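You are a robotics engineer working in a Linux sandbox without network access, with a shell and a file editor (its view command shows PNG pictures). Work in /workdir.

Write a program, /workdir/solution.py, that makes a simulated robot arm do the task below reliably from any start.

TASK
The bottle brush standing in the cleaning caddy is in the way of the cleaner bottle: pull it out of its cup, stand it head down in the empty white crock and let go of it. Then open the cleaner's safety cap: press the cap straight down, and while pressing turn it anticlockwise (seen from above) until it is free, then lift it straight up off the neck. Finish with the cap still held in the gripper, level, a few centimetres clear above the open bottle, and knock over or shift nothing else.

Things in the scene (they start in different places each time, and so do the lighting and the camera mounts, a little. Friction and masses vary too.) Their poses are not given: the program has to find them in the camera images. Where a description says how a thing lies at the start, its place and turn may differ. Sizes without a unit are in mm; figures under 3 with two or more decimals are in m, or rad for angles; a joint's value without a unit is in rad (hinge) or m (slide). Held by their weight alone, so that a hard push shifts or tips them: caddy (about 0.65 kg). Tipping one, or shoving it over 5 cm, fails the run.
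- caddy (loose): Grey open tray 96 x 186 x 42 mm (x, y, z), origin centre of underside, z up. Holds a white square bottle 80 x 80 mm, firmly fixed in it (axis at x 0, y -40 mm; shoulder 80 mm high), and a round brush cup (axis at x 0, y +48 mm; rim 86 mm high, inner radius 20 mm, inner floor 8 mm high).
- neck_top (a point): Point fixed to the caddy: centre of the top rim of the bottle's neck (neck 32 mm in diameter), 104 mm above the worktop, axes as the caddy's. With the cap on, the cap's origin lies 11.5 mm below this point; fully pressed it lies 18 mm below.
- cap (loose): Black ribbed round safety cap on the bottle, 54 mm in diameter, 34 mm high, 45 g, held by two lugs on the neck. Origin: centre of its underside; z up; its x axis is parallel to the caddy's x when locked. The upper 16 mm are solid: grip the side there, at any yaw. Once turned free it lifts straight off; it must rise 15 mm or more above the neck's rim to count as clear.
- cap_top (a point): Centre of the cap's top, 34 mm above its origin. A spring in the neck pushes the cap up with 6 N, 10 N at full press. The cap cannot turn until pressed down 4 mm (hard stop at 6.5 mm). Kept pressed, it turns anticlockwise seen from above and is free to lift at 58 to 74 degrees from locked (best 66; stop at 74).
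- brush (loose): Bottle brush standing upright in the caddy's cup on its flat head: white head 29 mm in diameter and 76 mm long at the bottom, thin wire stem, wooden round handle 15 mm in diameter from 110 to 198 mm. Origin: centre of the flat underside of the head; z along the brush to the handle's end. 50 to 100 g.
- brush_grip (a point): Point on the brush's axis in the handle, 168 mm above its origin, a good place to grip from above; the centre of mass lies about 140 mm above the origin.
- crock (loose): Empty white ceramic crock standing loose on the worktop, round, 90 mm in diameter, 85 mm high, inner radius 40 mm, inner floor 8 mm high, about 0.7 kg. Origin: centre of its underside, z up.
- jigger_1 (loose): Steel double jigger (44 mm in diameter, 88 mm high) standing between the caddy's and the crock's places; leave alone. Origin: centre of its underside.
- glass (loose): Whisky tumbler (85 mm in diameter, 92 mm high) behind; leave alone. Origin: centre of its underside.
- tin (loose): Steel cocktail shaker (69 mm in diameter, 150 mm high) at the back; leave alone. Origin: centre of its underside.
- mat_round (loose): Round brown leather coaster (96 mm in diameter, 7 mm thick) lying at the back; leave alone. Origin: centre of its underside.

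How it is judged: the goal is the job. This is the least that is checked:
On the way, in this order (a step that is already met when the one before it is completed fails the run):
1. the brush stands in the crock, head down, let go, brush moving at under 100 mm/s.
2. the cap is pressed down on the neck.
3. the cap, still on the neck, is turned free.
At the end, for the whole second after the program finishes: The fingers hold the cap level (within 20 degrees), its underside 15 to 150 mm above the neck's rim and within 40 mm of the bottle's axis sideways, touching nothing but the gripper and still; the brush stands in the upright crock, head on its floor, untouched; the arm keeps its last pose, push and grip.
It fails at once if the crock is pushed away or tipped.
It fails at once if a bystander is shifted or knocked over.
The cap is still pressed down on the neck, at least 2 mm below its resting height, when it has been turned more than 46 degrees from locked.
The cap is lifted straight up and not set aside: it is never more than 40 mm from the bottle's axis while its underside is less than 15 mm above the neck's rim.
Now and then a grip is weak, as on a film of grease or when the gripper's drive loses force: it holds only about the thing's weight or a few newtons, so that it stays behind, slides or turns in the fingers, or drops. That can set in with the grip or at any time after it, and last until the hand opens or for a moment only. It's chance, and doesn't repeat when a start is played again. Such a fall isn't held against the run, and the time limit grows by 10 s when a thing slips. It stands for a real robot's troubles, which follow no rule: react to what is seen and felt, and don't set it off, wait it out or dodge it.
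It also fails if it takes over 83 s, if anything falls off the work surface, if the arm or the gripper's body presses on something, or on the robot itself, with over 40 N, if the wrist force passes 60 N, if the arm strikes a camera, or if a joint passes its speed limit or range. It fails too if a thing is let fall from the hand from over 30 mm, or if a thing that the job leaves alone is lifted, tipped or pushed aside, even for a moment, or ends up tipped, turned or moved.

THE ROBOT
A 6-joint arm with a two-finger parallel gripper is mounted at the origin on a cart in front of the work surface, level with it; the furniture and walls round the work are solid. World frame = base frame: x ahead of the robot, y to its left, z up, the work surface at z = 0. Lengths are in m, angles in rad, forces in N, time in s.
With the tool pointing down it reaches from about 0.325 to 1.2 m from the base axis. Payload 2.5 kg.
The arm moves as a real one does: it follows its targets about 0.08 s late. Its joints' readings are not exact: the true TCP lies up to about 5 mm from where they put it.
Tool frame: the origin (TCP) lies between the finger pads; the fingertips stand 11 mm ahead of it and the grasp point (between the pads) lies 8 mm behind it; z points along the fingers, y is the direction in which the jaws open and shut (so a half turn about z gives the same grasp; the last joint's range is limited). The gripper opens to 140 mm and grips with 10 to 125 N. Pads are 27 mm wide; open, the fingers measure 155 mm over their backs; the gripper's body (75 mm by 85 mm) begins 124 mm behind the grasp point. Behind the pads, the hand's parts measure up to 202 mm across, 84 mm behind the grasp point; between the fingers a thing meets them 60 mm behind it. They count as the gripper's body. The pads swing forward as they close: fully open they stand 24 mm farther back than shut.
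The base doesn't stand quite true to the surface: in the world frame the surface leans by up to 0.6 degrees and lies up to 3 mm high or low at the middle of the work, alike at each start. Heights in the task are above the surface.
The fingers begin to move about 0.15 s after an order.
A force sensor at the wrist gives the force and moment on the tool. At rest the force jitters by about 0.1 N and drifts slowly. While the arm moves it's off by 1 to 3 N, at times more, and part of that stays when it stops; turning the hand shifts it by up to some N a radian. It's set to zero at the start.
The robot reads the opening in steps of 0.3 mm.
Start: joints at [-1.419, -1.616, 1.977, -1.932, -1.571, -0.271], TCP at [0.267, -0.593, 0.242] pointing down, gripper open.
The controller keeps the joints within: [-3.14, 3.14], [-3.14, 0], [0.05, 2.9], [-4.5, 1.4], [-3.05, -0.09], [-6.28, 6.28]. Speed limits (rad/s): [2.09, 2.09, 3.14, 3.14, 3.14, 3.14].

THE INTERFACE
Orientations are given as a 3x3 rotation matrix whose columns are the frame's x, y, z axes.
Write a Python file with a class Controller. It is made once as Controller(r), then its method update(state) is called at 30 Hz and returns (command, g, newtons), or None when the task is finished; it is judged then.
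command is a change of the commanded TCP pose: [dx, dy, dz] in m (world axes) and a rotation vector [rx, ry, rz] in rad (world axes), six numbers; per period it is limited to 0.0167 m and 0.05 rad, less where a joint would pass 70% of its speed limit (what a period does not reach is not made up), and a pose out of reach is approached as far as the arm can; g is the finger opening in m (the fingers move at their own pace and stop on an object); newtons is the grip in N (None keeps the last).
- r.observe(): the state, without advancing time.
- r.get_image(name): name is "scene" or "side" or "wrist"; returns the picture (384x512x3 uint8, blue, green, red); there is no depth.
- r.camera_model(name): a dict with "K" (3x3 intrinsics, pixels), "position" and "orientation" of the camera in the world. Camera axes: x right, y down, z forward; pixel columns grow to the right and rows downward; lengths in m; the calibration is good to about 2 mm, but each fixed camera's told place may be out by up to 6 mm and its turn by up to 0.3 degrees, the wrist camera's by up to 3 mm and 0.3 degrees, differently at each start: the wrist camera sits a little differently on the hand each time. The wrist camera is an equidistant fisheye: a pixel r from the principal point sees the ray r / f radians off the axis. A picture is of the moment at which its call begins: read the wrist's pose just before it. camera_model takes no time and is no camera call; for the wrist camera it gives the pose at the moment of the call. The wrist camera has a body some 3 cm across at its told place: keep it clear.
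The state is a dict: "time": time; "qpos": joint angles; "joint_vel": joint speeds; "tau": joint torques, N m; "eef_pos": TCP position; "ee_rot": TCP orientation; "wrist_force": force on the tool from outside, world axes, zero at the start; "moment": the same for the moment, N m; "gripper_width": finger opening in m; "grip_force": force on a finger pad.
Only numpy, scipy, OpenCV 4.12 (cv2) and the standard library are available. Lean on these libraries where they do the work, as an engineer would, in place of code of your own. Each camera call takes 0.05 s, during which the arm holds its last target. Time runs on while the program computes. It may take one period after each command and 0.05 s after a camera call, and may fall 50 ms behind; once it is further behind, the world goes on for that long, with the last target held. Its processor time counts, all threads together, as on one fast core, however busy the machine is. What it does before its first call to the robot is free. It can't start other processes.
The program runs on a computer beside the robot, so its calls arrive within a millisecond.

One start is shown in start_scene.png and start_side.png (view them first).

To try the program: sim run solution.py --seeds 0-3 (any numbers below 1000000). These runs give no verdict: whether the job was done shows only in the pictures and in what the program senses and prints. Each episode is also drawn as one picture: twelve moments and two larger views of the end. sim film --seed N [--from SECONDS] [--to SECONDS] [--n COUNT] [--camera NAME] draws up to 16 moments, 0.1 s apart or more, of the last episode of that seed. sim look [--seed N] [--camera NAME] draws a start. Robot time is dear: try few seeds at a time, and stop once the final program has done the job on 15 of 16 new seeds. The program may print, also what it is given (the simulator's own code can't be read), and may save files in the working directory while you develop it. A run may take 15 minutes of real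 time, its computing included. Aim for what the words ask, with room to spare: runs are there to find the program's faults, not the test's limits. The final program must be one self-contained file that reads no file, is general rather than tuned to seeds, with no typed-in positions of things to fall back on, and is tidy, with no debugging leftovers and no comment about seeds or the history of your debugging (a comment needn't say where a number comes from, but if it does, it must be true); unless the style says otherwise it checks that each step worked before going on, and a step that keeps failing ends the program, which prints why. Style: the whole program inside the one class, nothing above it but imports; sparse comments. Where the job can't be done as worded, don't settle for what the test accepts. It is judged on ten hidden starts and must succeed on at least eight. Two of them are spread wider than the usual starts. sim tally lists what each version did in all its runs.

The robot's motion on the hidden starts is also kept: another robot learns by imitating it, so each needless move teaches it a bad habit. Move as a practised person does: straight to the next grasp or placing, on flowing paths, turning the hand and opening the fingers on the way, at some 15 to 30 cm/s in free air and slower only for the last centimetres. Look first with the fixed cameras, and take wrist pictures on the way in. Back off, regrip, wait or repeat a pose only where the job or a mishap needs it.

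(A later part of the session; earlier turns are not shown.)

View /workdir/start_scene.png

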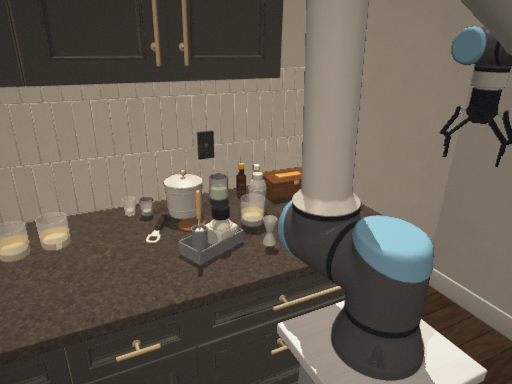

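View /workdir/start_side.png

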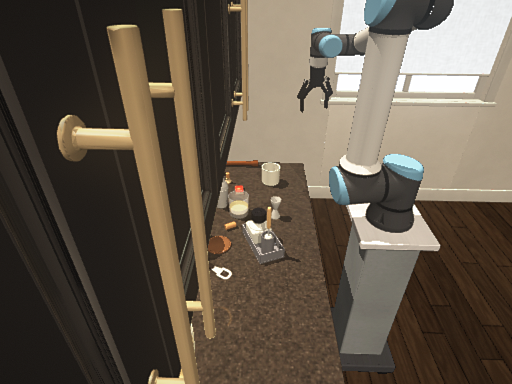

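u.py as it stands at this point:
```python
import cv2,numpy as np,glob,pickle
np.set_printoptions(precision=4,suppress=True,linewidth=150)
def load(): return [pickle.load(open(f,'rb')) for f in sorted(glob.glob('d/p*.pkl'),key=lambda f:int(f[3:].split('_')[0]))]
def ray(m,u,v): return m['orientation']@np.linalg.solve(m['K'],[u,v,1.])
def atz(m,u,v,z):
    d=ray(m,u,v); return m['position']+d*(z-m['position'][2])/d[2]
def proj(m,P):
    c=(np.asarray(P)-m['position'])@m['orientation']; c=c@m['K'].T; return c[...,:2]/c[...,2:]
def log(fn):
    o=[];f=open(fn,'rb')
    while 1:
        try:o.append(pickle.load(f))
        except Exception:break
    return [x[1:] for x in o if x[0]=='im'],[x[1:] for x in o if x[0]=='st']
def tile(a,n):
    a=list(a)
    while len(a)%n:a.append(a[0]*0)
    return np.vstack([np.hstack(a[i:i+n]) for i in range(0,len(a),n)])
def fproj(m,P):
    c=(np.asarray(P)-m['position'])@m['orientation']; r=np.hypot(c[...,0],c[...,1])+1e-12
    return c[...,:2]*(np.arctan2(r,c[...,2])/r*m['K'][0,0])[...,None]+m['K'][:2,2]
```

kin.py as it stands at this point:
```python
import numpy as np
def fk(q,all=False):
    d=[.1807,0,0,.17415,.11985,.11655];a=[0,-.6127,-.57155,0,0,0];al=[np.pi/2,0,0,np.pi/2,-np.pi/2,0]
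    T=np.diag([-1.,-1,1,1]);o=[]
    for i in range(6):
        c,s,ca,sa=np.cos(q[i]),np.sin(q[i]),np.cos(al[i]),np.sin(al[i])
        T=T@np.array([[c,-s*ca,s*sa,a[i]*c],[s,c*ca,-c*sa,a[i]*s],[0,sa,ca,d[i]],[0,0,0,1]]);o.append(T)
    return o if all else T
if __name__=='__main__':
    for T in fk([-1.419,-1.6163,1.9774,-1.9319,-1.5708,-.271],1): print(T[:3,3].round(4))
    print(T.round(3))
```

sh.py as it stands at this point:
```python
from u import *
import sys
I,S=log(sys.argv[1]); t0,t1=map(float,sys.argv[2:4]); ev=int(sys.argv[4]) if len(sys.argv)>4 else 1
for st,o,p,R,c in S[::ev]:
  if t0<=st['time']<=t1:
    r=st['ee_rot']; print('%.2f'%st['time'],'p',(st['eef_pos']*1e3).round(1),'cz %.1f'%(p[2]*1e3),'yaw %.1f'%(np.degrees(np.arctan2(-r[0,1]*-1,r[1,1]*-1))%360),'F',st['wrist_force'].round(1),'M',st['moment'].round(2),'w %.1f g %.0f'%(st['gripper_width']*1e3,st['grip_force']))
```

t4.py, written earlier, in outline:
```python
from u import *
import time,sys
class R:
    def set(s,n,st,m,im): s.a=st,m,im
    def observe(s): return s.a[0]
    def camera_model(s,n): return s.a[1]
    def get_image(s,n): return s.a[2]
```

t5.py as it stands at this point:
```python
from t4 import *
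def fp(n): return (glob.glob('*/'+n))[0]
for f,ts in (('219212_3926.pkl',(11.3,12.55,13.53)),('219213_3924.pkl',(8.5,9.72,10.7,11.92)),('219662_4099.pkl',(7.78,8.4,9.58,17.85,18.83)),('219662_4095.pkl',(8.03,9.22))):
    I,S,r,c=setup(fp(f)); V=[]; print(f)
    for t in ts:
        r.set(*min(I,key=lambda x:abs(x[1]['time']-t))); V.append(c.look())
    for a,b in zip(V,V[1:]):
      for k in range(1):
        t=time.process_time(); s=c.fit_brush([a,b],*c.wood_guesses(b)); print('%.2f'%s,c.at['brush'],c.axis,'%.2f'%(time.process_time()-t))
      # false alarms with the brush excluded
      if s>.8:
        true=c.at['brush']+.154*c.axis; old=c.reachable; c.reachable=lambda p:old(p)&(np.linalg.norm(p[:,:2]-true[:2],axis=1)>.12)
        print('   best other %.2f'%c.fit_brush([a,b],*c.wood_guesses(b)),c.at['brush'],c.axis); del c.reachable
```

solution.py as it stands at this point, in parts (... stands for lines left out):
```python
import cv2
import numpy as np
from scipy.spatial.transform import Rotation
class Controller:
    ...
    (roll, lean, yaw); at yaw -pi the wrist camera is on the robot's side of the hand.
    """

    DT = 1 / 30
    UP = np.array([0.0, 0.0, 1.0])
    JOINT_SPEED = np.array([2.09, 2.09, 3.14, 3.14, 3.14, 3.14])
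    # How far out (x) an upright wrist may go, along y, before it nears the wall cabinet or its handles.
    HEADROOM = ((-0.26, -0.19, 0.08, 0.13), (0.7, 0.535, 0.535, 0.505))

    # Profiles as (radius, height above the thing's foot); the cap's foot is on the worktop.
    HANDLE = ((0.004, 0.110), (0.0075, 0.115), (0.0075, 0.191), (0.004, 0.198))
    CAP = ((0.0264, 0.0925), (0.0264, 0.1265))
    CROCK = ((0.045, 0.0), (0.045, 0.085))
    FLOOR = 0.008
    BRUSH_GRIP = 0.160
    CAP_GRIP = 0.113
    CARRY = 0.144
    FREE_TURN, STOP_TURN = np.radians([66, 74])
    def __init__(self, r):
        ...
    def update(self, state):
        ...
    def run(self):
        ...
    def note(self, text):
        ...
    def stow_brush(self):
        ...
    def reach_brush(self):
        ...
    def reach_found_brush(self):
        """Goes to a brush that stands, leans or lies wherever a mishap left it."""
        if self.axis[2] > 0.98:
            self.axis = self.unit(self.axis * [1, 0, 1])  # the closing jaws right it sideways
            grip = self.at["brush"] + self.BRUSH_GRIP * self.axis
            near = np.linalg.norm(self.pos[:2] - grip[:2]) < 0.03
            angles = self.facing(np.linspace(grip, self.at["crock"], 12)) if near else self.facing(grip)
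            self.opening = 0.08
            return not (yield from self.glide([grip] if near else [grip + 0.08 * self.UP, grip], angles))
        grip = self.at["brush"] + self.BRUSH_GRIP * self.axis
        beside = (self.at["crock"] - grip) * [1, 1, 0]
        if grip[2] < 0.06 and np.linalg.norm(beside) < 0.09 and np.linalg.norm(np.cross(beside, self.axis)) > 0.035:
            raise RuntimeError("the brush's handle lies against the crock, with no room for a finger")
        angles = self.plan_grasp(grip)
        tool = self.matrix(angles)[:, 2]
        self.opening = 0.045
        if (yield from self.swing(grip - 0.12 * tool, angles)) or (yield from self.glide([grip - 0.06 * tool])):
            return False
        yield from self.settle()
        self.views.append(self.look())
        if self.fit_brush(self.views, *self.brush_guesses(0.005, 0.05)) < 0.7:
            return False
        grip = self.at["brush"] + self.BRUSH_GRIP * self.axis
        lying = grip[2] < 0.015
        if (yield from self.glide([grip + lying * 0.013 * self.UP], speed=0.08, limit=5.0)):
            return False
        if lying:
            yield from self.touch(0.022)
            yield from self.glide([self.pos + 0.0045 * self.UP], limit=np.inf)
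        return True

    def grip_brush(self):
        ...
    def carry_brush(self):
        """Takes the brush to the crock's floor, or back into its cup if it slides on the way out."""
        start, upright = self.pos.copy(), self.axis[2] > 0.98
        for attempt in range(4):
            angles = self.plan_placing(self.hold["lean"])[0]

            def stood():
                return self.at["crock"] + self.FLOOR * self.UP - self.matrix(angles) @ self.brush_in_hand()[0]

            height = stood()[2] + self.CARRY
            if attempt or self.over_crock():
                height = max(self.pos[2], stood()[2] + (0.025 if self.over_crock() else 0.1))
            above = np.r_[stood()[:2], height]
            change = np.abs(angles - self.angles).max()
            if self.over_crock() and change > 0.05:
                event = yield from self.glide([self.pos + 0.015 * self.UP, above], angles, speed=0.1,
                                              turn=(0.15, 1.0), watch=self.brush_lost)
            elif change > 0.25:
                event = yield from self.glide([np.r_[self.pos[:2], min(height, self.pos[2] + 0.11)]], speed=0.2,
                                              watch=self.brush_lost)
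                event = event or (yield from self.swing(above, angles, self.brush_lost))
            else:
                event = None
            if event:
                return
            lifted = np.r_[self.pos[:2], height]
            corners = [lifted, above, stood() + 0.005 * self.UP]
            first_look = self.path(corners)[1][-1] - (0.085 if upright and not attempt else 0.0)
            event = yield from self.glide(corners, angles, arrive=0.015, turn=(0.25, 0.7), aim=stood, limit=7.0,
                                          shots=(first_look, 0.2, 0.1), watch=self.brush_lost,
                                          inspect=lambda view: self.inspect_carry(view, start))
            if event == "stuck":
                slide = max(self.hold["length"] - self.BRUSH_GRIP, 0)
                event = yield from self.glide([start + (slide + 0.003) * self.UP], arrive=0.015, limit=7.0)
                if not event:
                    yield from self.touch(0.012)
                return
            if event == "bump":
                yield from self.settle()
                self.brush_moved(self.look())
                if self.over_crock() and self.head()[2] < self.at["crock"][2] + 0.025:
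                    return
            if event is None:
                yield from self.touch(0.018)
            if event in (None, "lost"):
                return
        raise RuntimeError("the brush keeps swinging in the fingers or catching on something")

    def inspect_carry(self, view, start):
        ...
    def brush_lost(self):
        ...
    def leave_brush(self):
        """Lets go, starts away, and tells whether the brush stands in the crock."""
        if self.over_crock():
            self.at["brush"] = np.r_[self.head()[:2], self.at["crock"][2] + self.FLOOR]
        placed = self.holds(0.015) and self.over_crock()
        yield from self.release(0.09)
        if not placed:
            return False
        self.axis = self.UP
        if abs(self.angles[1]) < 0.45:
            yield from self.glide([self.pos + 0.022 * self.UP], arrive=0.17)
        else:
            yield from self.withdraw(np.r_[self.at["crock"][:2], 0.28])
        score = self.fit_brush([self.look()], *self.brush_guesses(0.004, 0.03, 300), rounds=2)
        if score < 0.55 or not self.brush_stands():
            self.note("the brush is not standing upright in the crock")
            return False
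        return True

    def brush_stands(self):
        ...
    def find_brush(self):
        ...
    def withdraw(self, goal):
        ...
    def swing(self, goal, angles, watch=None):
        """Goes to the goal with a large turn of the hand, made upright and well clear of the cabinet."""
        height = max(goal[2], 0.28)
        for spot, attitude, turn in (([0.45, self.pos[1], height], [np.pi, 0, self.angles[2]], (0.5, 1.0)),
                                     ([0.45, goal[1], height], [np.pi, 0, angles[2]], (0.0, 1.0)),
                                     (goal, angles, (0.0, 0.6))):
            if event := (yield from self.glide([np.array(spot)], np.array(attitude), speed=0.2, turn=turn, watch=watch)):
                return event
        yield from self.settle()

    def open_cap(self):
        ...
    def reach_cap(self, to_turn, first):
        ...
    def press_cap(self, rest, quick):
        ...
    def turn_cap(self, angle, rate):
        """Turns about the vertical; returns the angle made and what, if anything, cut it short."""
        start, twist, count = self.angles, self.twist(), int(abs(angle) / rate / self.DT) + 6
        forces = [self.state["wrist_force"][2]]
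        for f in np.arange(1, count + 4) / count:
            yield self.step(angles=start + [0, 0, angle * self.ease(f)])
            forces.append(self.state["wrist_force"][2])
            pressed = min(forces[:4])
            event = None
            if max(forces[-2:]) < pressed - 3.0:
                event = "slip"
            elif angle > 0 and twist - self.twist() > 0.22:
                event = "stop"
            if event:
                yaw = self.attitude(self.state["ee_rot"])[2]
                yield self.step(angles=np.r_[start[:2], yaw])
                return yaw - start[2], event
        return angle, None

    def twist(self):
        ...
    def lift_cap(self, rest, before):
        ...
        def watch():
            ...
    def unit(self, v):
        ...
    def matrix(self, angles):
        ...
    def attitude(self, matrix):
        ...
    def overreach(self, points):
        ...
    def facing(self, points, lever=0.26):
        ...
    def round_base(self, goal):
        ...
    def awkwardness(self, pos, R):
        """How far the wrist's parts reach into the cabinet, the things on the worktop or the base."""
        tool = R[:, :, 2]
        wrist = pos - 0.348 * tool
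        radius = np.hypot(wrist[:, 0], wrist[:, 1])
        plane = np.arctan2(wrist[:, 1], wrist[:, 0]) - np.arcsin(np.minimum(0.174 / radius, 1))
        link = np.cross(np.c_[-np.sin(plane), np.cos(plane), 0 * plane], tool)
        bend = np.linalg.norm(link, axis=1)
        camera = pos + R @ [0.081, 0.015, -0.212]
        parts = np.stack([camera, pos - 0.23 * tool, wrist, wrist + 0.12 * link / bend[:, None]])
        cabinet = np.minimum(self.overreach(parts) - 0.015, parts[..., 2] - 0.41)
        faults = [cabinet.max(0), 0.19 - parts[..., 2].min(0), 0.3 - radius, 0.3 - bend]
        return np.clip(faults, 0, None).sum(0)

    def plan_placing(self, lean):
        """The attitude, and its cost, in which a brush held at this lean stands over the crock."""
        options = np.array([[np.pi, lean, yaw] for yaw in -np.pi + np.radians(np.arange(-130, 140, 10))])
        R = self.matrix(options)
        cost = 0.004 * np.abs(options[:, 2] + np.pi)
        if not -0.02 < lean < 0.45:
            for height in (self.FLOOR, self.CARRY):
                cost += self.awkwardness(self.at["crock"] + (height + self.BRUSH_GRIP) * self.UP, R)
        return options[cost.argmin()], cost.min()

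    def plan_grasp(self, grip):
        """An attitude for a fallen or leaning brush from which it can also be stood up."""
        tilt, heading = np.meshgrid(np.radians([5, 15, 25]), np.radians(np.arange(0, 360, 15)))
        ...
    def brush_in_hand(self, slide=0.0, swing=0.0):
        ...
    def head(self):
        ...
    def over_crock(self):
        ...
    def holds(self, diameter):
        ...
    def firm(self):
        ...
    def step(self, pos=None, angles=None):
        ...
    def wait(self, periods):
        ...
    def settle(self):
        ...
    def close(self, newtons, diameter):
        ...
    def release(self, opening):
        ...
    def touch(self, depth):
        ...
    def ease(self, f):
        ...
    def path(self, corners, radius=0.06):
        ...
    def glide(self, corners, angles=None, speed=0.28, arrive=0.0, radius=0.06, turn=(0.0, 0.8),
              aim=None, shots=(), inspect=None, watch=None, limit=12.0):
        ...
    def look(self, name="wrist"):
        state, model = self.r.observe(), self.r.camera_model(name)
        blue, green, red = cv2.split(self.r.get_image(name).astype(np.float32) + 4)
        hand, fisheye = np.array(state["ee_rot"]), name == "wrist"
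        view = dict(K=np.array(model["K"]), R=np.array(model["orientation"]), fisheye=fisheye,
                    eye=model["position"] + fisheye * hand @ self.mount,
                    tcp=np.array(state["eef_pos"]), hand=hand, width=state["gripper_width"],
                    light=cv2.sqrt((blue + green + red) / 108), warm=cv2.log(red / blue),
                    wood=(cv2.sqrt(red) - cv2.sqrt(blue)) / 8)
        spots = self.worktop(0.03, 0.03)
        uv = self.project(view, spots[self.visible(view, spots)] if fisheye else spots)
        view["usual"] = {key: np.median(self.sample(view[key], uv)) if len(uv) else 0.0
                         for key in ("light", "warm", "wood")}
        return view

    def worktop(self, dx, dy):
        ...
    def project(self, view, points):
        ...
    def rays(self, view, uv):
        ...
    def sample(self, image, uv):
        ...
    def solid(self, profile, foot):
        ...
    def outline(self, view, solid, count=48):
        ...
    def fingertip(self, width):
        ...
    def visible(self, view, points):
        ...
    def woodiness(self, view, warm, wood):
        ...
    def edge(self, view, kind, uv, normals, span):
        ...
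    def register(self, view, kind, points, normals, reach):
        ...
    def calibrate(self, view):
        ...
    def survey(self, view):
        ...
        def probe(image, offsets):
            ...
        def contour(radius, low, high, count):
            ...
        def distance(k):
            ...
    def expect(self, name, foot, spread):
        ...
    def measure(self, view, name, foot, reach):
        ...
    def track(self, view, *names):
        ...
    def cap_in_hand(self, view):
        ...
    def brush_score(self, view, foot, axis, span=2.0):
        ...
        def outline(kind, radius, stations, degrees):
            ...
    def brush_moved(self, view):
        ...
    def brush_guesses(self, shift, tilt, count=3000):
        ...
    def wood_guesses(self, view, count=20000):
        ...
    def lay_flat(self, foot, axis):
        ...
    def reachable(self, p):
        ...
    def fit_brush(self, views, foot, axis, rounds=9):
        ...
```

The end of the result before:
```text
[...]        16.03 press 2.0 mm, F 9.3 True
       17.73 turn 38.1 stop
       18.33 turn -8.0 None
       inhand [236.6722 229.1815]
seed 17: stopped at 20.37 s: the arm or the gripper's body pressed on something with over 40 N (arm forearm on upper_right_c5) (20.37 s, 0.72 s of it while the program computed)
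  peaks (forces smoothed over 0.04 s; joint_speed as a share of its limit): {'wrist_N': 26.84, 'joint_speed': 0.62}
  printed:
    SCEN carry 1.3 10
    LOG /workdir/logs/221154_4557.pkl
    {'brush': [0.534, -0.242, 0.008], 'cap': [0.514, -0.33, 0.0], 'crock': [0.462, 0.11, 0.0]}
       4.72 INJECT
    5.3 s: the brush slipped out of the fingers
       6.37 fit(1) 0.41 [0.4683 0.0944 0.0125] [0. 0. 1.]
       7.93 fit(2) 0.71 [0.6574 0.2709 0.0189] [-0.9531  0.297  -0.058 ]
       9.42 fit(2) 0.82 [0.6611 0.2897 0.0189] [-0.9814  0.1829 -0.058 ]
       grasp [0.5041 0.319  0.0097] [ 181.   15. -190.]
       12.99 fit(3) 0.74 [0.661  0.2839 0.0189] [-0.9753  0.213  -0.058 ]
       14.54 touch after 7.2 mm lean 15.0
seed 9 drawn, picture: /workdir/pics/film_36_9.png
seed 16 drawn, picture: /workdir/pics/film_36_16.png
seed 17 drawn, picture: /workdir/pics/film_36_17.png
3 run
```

```bash
cd /workdir; python3 -c "
from u import *
o=[]
for f,a,b in (('logs/221154_4557.pkl',3,30),('logs/221153_4558.pkl',25,32)):
  I,S=log(f)
  for x in I:
   if a<x[1]['time']<b:
    im=x[3].copy(); cv2.putText(im,'%.2f'%x[1]['time'],(5,20),0,.7,(0,255,0),2); o.append(im)
cv2.imwrite('d/m.png',tile(o[:12],4))
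I,S=log('logs/221154_4557.pkl')
import kin
for st,o,p,R,c in S[-60::12]+S[-1:]: print(st['time'],st['eef_pos'],st['qpos'].round(2),[T[:3,3].round(2).tolist() for T in kin.fk(st['qpos'],1)[1:5]])
"; python3 sh.py logs/221154_4556.pkl 17.3 18.4 2
```

View /workdir/d/m.png

```text
18.375 [0.45   0.2057 0.3163] [ 0.07 -1.94  2.09 -1.72 -1.57  2.43] [[-0.22, -0.02, 0.75], [0.34, 0.02, 0.67], [0.33, 0.2, 0.67], [0.45, 0.21, 0.67]]
18.775 [0.45   0.1522 0.3163] [-0.05 -1.98  2.12 -1.71 -1.57  1.79] [[-0.24, 0.01, 0.74], [0.32, -0.02, 0.67], [0.33, 0.16, 0.67], [0.45, 0.15, 0.67]]
19.175 [0.45   0.1268 0.3163] [-0.11 -1.99  2.12 -1.7  -1.57  1.64] [[-0.25, 0.03, 0.74], [0.31, -0.03, 0.67], [0.33, 0.14, 0.67], [0.45, 0.13, 0.67]]
19.575 [0.452  0.1264 0.3163] [ 0.16 -1.85  2.05 -1.64 -1.93  1.93] [[-0.17, -0.03, 0.77], [0.39, 0.06, 0.66], [0.36, 0.24, 0.66], [0.48, 0.25, 0.64]]
19.975 [0.4543 0.1265 0.3163] [ 0.4  -1.58  1.94 -1.28 -2.31  2.41] [[-0.01, -0.0, 0.79], [0.48, 0.21, 0.59], [0.42, 0.37, 0.59], [0.5, 0.4, 0.52]]
20.3417 [0.4511 0.1268 0.316 ] [ 0.48 -1.38  1.88 -0.89 -2.45  2.83] [[0.1, 0.05, 0.78], [0.55, 0.29, 0.51], [0.47, 0.44, 0.51], [0.51, 0.46, 0.4]]
17.30 p [441.3 123.2 112.1] cz 111.3 yaw 156.4 F [-2.7  5.8  8.9] M [0.21 0.11 0.14] w 50.5 g 61
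17.37 p [441.3 123.2 112.1] cz 111.3 yaw 158.4 F [-2.5  5.9  9.3] M [0.2  0.11 0.15] w 50.5 g 61
17.43 p [441.3 123.2 112.1] cz 111.3 yaw 160.4 F [-2.7  5.6  8.9] M [0.2  0.12 0.14] w 50.5 g 61
17.50 p [441.3 123.2 112.1] cz 111.3 yaw 162.4 F [-2.6  5.6  9.1] M [0.19 0.11 0.14] w 50.5 g 61
17.57 p [441.3 123.2 112.1] cz 111.3 yaw 164.5 F [-2.6  5.5  9. ] M [0.17 0.13 0.13] w 50.5 g 61
17.63 p [441.2 123.2 112.1] cz 111.3 yaw 166.5 F [-3.   5.3  8.7] M [0.14 0.16 0.13] w 50.5 g 61
17.70 p [441.2 123.2 112.1] cz 111.3 yaw 168.5 F [-3.5  4.   9.1] M [-0.36  0.35 -0.13] w 50.5 g 61
17.77 p [441.3 123.2 112.1] cz 111.3 yaw 169.4 F [-2.3  5.1  8.4] M [ 0.07 -0.12  0.06] w 50.5 g 60
17.83 p [441.3 123.2 112.1] cz 111.3 yaw 168.5 F [-2.6  5.   8.6] M [ 0.1  -0.01  0.19] w 50.5 g 61
17.90 p [441.3 123.2 112.1] cz 111.3 yaw 167.5 F [-2.9  5.1  8.9] M [0.18 0.05 0.23] w 50.5 g 61
17.97 p [441.3 123.2 112.1] cz 111.3 yaw 166.3 F [-2.8  5.3  8.9] M [0.24 0.06 0.22] w 50.5 g 61
18.03 p [441.3 123.2 112.1] cz 111.3 yaw 164.9 F [-3.2  5.8  9. ] M [0.29 0.08 0.23] w 50.5 g 61
18.10 p [441.3 123.3 112.1] cz 111.3 yaw 163.6 F [-3.1  5.7  8.9] M [0.32 0.09 0.23] w 50.5 g 61
18.17 p [441.3 123.3 112.1] cz 111.3 yaw 162.3 F [-2.6  5.7  9. ] M [0.34 0.09 0.23] w 50.5 g 61
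18.23 p [441.3 123.3 112.1] cz 111.3 yaw 161.1 F [-2.6  5.7  8.6] M [0.35 0.1  0.22] w 50.5 g 61
18.30 p [441.3 123.3 112.1] cz 111.3 yaw 160.6 F [-2.6  5.9  8.8] M [0.34 0.09 0.22] w 50.5 g 61
18.37 p [441.3 123.3 112.1] cz 113.6 yaw 160.5 F [-2.3  6.   8.4] M [ 0.35 -0.04  0.23] w 50.5 g 61
```

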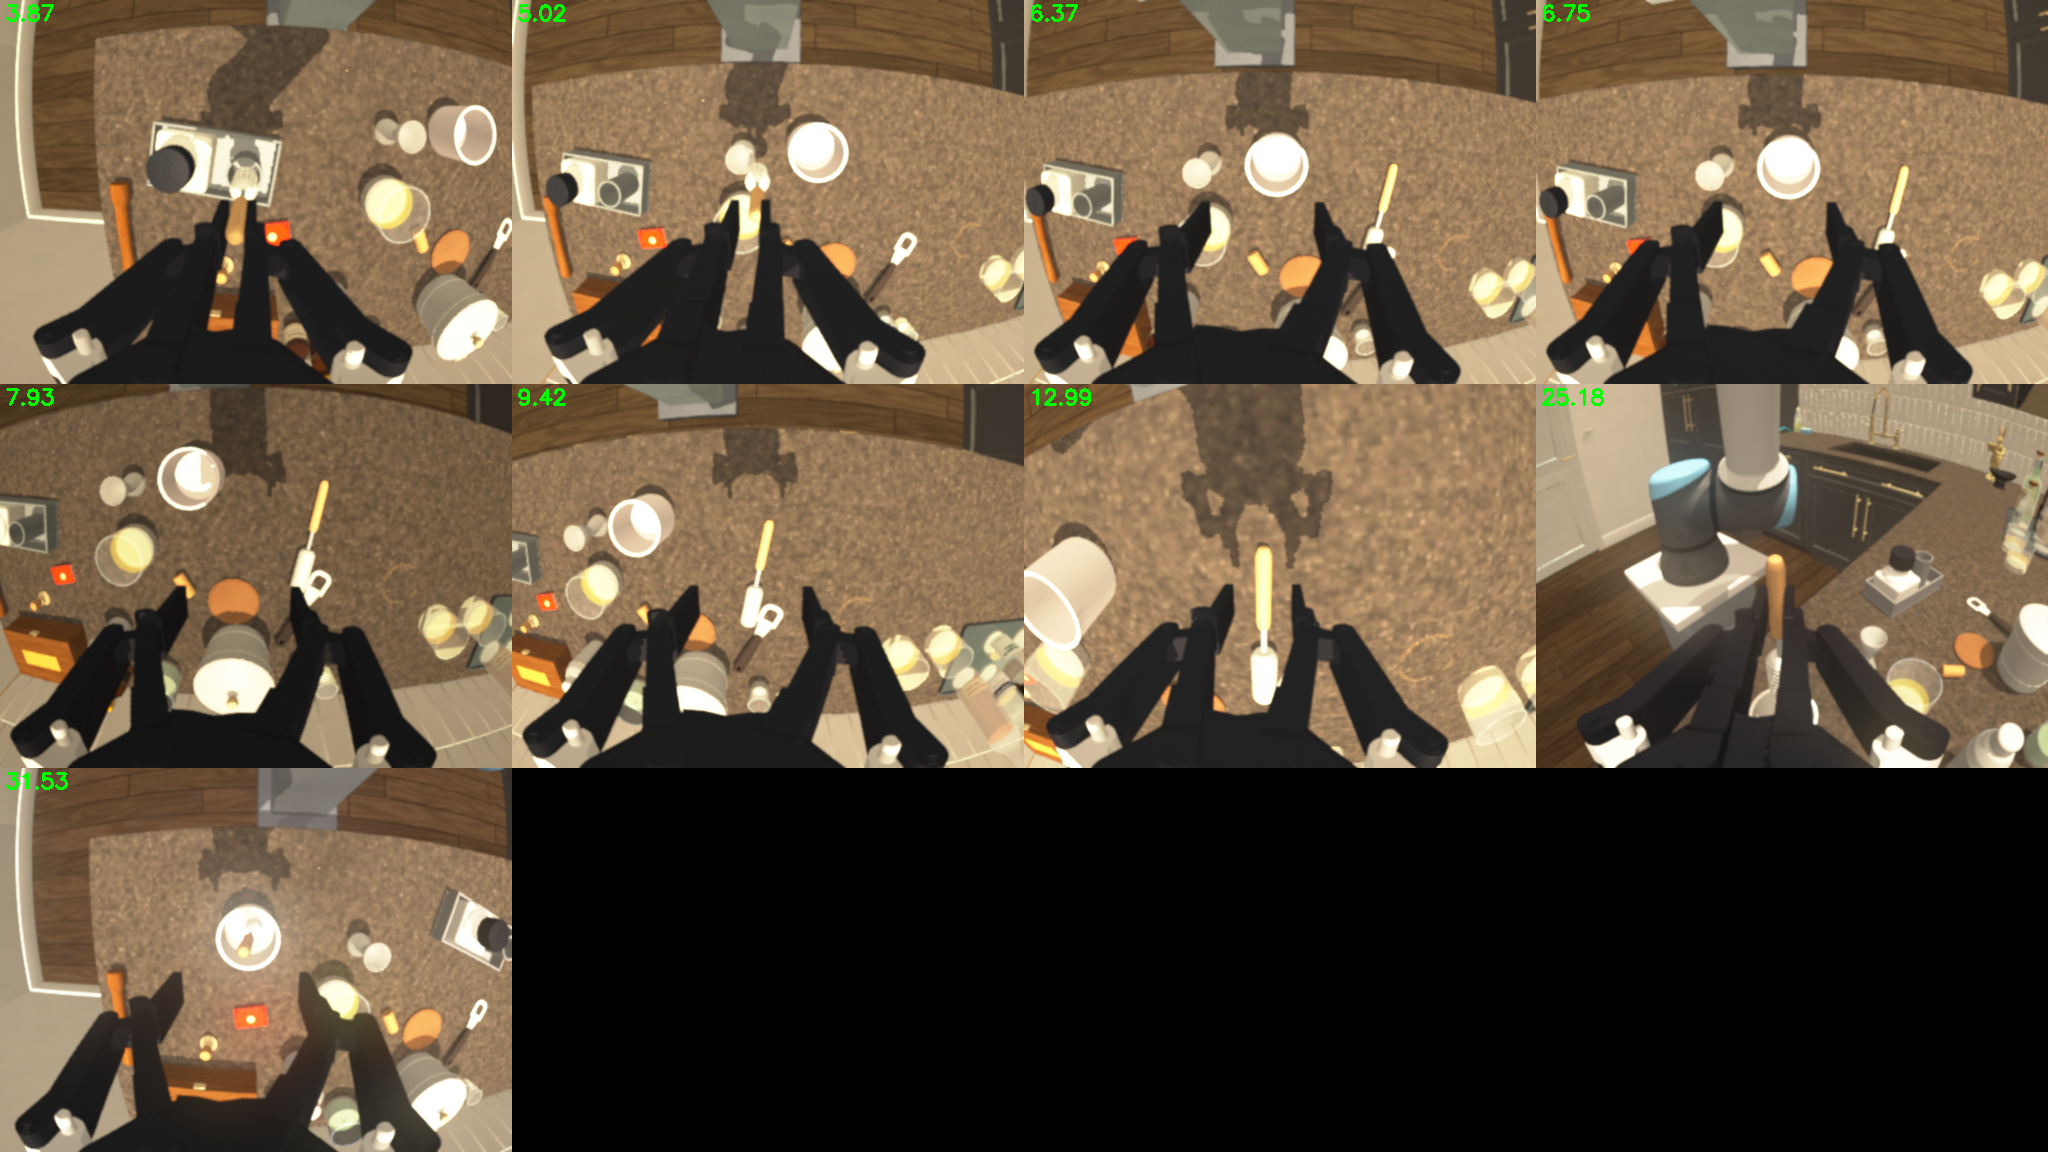

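```bash
cd /workdir; python3 - <<'E'
s=open('solution.py').read()
def rep(a,b):
    global s
    assert s.count(a)==1,(a,s.count(a)); s=s.replace(a,b)
def cut(a,b,new):
    global s
    i=s.index(a); j=s.index(b,i) if b else len(s); s=s[:i]+new+s[j:]
cut("        link = np.cross(np.c_","        cabinet =",'''        across = np.c_[-np.sin(plane), np.cos(plane), 0 * plane]
        link = np.cross(across, tool)
        bend = np.linalg.norm(link, axis=1)
        knuckle = wrist + 0.12 * self.unit(link)
        camera = pos + R @ [0.081, 0.015, -0.212]
        parts = np.stack([camera, pos - 0.23 * tool, wrist, knuckle, knuckle - 0.135 * across + [0.01, 0, 0]])
''')
cut("        R = self.matrix(options)\n","        return options[cost",'''        cost = 0.004 * np.abs(options[:, 2] + np.pi)
        if not -0.02 < lean < 0.45:
            stood = self.at["crock"] + (self.FLOOR + self.BRUSH_GRIP) * self.UP
            cost += self.awkwardness(stood, self.matrix(options))
            start = np.r_[self.TURNING_X, stood[1:]]
            for f in (0.4, 0.7, 1.0):
                place = start + f * (stood - start) + self.CARRY * self.UP
                cost += self.awkwardness(place, self.matrix(options * [1, f, 1]))
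''')
cut("        for spot, attitude, turn in","        yield from self.settle()",'''        legs = (([self.TURNING_X, self.pos[1], height], [np.pi, 0, self.angles[2]], (0.5, 1.0)),
                ([self.TURNING_X, goal[1], height], [np.pi, 0, angles[2]], (0.0, 1.0)),
                (goal, angles, (0.0, 0.8)))
        for spot, attitude, turn in legs:
            event = yield from self.glide([np.array(spot)], np.array(attitude), speed=0.2, turn=turn, watch=watch)
            if event:
                return event
''')
rep("(0.7, 0.535, 0.535, 0.505))\n","(0.7, 0.535, 0.535, 0.505))\n    TURNING_X = 0.44\n")
rep("start, twist, count = self.angles, self.twist(), int","start, count = self.angles, int")
rep('''        forces = [self.state["wrist_force"][2]]
''','''        forces, twists = [self.state["wrist_force"][2]], [self.twist()]
''')
rep('''            pressed = min(forces[:4])
            event = None
            if max(forces[-2:]) < pressed - 3.0:''','''            twists.append(self.twist())
            event = None
            if max(forces[-2:]) < min(forces[:4]) - 3.0:''')
rep("twist - self.twist() > 0.22","max(twists[-5:]) - twists[-1] > 0.16")
rep("wood=(cv2.sqrt(red) - cv2.sqrt(blue)) / 8)","wood=(cv2.sqrt(red) + cv2.sqrt(green) - 2 * cv2.sqrt(blue)) / 12)")
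rep('''self.withdraw(np.r_[self.at["crock"][:2], 0.28])''','''self.withdraw(np.r_[self.at["crock"][:2], 0.24])''')
open('solution.py','w').write(s)
E
export OPENBLAS_NUM_THREADS=1
sed -i "s/('219662_4095.pkl',(8.03,9.22)))/('219662_4095.pkl',(8.03,9.22)),('221154_4557.pkl',(6.75,7.93,9.42)),('221153_4558.pkl',(8.4,9.62)))/" t5.py; python3 t5.py
sed -i "s/^exec(open.*/exec(open('solution.py').read().replace('        if score[best] < max(','        self.dbg=(score[best],score[best]-score[steady].max(),slide[best]*1e3,np.degrees(swing[best]))\\\\n        if score[best] < max('))/" t4.py
python3 t4.py > d/t4.txt; grep True d/t4.txt; echo "in-hand margins (no-slide):"; grep False d/t4.txt | tr -d '[]' | awk '{print $4}' | sort -n | tail -4; echo q; grep -o 'q0...' d/t4.txt | sort | head -3; grep stands d/t4.txt | awk '{printf "%.2f ",$2}'; echo
python3 - <<'E'
from t4 import *
I,S,r,c=setup('logs/221154_4557.pkl')
for lean in (-68,-78,-40,40):
  print(lean)
  for y in (-.3,-.15,.11,.2,.35):
    o=[]
    for x in (.40,.46,.52,.56):
        c.at['crock']=np.array([x,y,0]); a,k=c.plan_placing(np.radians(lean)); o.append('%5.0f %.3f'%(np.degrees(a[2]),k))
    print('  ',y,o)
import glob
m=0
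for f in glob.glob('old/*')+glob.glob('logs/*'):
    if '4556' in f: continue
    I,S=log(f); T=[st for st,o,p,R,c in S if .049<st['gripper_width']<.053 and st['grip_force']>40 and st['eef_pos'][2]<.115]
    if len(T)<30: continue
    k=np.flatnonzero(np.diff(np.unwrap([np.arctan2(t['ee_rot'][1,0],t['ee_rot'][0,0]) for t in T]))>.002)
    tw=np.array([-t['moment']@t['ee_rot'][:,2] for t in T])[k[0]-2:k[-1]]
    print('%.3f'%max(tw[max(0,i-4):i+1].max()-tw[i] for i in range(len(tw))),end=' ')
E
```

```text
219212_3926.pkl
1.02 [ 0.455  -0.135   0.0165] [-0.1054 -0.1233  0.9868] 0.94
   best other 0.67 [ 0.5917 -0.5587  0.0345] [-0.3006  0.9175  0.2604]
1.02 [ 0.4577 -0.1317  0.0139] [-0.1164 -0.1514  0.9816] 0.71
   best other 0.64 [ 0.4215 -0.4873  0.0999] [ 0.9061  0.2725 -0.3236]
219213_3924.pkl
0.99 [0.5261 0.1906 0.0153] [ 0.0065 -0.0051  1.    ] 1.06
   best other 0.66 [ 0.7257 -0.1591  0.0288] [-0.3954  0.2802  0.8747]
0.99 [0.527  0.1904 0.0127] [0.0086 0.0015 1.    ] 0.86
   best other 0.72 [0.7399 0.6147 0.0463] [-0.4009 -0.6704  0.6243]
1.01 [0.5292 0.1908 0.0126] [-0.0068  0.0021  1.    ] 1.01
   best other 0.71 [ 0.7248 -0.317   0.0108] [-0.4042  0.6983  0.5908]
219662_4099.pkl
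0.98 [ 0.2971 -0.0357  0.0189] [ 0.7973 -0.6008 -0.058 ] 0.85
   best other 0.78 [ 0.771  -0.2891  0.0601] [-0.622   0.3987  0.6739]
1.00 [ 0.2972 -0.0346  0.0189] [ 0.8016 -0.595  -0.058 ] 0.74
   best other 0.54 [ 0.2972 -0.0346  0.0189] [ 0.8016 -0.595  -0.058 ]
0.87 [ 0.2959 -0.0319  0.0189] [ 0.7881 -0.6128 -0.058 ] 0.87
   best other 0.66 [0.7901 0.2089 0.0189] [-0.7275 -0.6836 -0.058 ]
0.69 [0.7688 0.2058 0.0804] [-0.577  -0.7898 -0.2079] 0.94
219662_4095.pkl
0.99 [0.5296 0.0908 0.0229] [-0.1657 -0.9072  0.3868] 0.73
   best other 0.67 [0.5033 0.1324 0.0655] [ 0.7356 -0.6303 -0.2483]
221154_4557.pkl
0.76 [0.6593 0.2705 0.0189] [-0.9532  0.2969 -0.058 ] 0.76
0.92 [0.6653 0.2835 0.0189] [-0.9764  0.2081 -0.058 ] 0.74
   best other 0.80 [ 0.724  -0.3155  0.0163] [-0.4045  0.7217  0.5618]
221153_4558.pkl
1.01 [ 0.2856 -0.0347  0.0189] [ 0.8068 -0.5879 -0.058 ] 0.82
   best other 0.55 [ 0.2856 -0.0347  0.0189] [ 0.8068 -0.5879 -0.058 ]
  4.02 True [ 0.7961  0.2678 50.      2.    ] t 0.008
  7.83 True [ 0.8572  0.3578 42.5     0.    ] t 0.008
  41.61 True [ 0.6149  0.0924 -5.     -8.    ] t 0.011
  3.93 True [ 0.6235  0.286  50.      0.    ] t 0.010
  40.15 True [  0.5751   0.1354  -7.5    -10.    ] t 0.010
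  40.47 True [  0.6164   0.1992  -7.5    -10.    ] t 0.012
  24.87 True [  0.6816   0.2725 -10.      10.    ] t 0.014
  25.18 True [  0.6847   0.2737 -10.      10.    ] t 0.008
  5.02 True [ 0.6839  0.1346 15.      2.    ] t 0.009
in-hand margins (no-slide):
0.
0.0036
0.0039
0.2153
q
q0.63
q0.64
q0.64
0.13 0.03 0.92 0.86 0.88 1.00 0.87 0.89 0.86 0.90 0.84 0.58 0.16 0.89 0.17 0.90 0.05 0.22 0.88 0.25 0.77 0.86 0.20 0.58 0.08 0.24 0.08 0.80 0.29 
-68
   -0.3 [' -200 0.001', ' -220 0.003', ' -240 0.004', ' -250 0.005']
   -0.15 [' -210 0.002', ' -220 0.003', ' -240 0.004', ' -250 0.005']
   0.11 [' -110 0.005', ' -100 0.006', ' -270 0.006', ' -280 0.007']
   0.2 [' -250 0.005', ' -260 0.006', ' -270 0.006', ' -280 0.007']
   0.35 [' -250 0.005', ' -260 0.006', ' -280 0.007', ' -290 0.008']
-78
   -0.3 [' -190 0.001', ' -220 0.003', ' -240 0.004', ' -240 0.004']
   -0.15 [' -210 0.002', ' -220 0.003', ' -240 0.004', ' -240 0.004']
   0.11 [' -250 0.005', ' -260 0.006', ' -270 0.006', ' -280 0.007']
   0.2 [' -250 0.005', ' -260 0.006', ' -270 0.006', ' -280 0.007']
   0.35 [' -250 0.005', ' -260 0.006', '  -70 0.008', '  -70 0.008']
-40
   -0.3 [' -180 0.000', ' -180 0.000', ' -210 0.002', ' -230 0.003']
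   -0.15 [' -200 0.001', ' -210 0.002', ' -240 0.004', ' -250 0.005']
   0.11 [' -230 0.003', ' -250 0.005', ' -270 0.006', ' -290 0.008']
   0.2 [' -230 0.003', ' -250 0.005', '  -90 0.006', '  -70 0.008']
   0.35 [' -240 0.004', ' -100 0.006', '  -90 0.006', '  -70 0.008']
40
   -0.3 [' -180 0.000', ' -180 0.000', ' -180 0.000', ' -180 0.000']
   -0.15 [' -150 0.002', ' -170 0.001', ' -180 0.000', ' -180 0.000']
   0.11 [' -210 0.002', ' -200 0.001', ' -180 0.000', ' -180 0.000']
   0.2 [' -200 0.001', ' -180 0.000', ' -180 0.000', ' -180 0.000']
   0.35 [' -180 0.000', ' -180 0.000', ' -180 0.000', ' -180 0.000']
0.054 0.063 0.068 0.064 0.062 0.062 0.066 0.065 0.058 0.063 0.104 0.064 0.064 0.061 0.062 0.059
```

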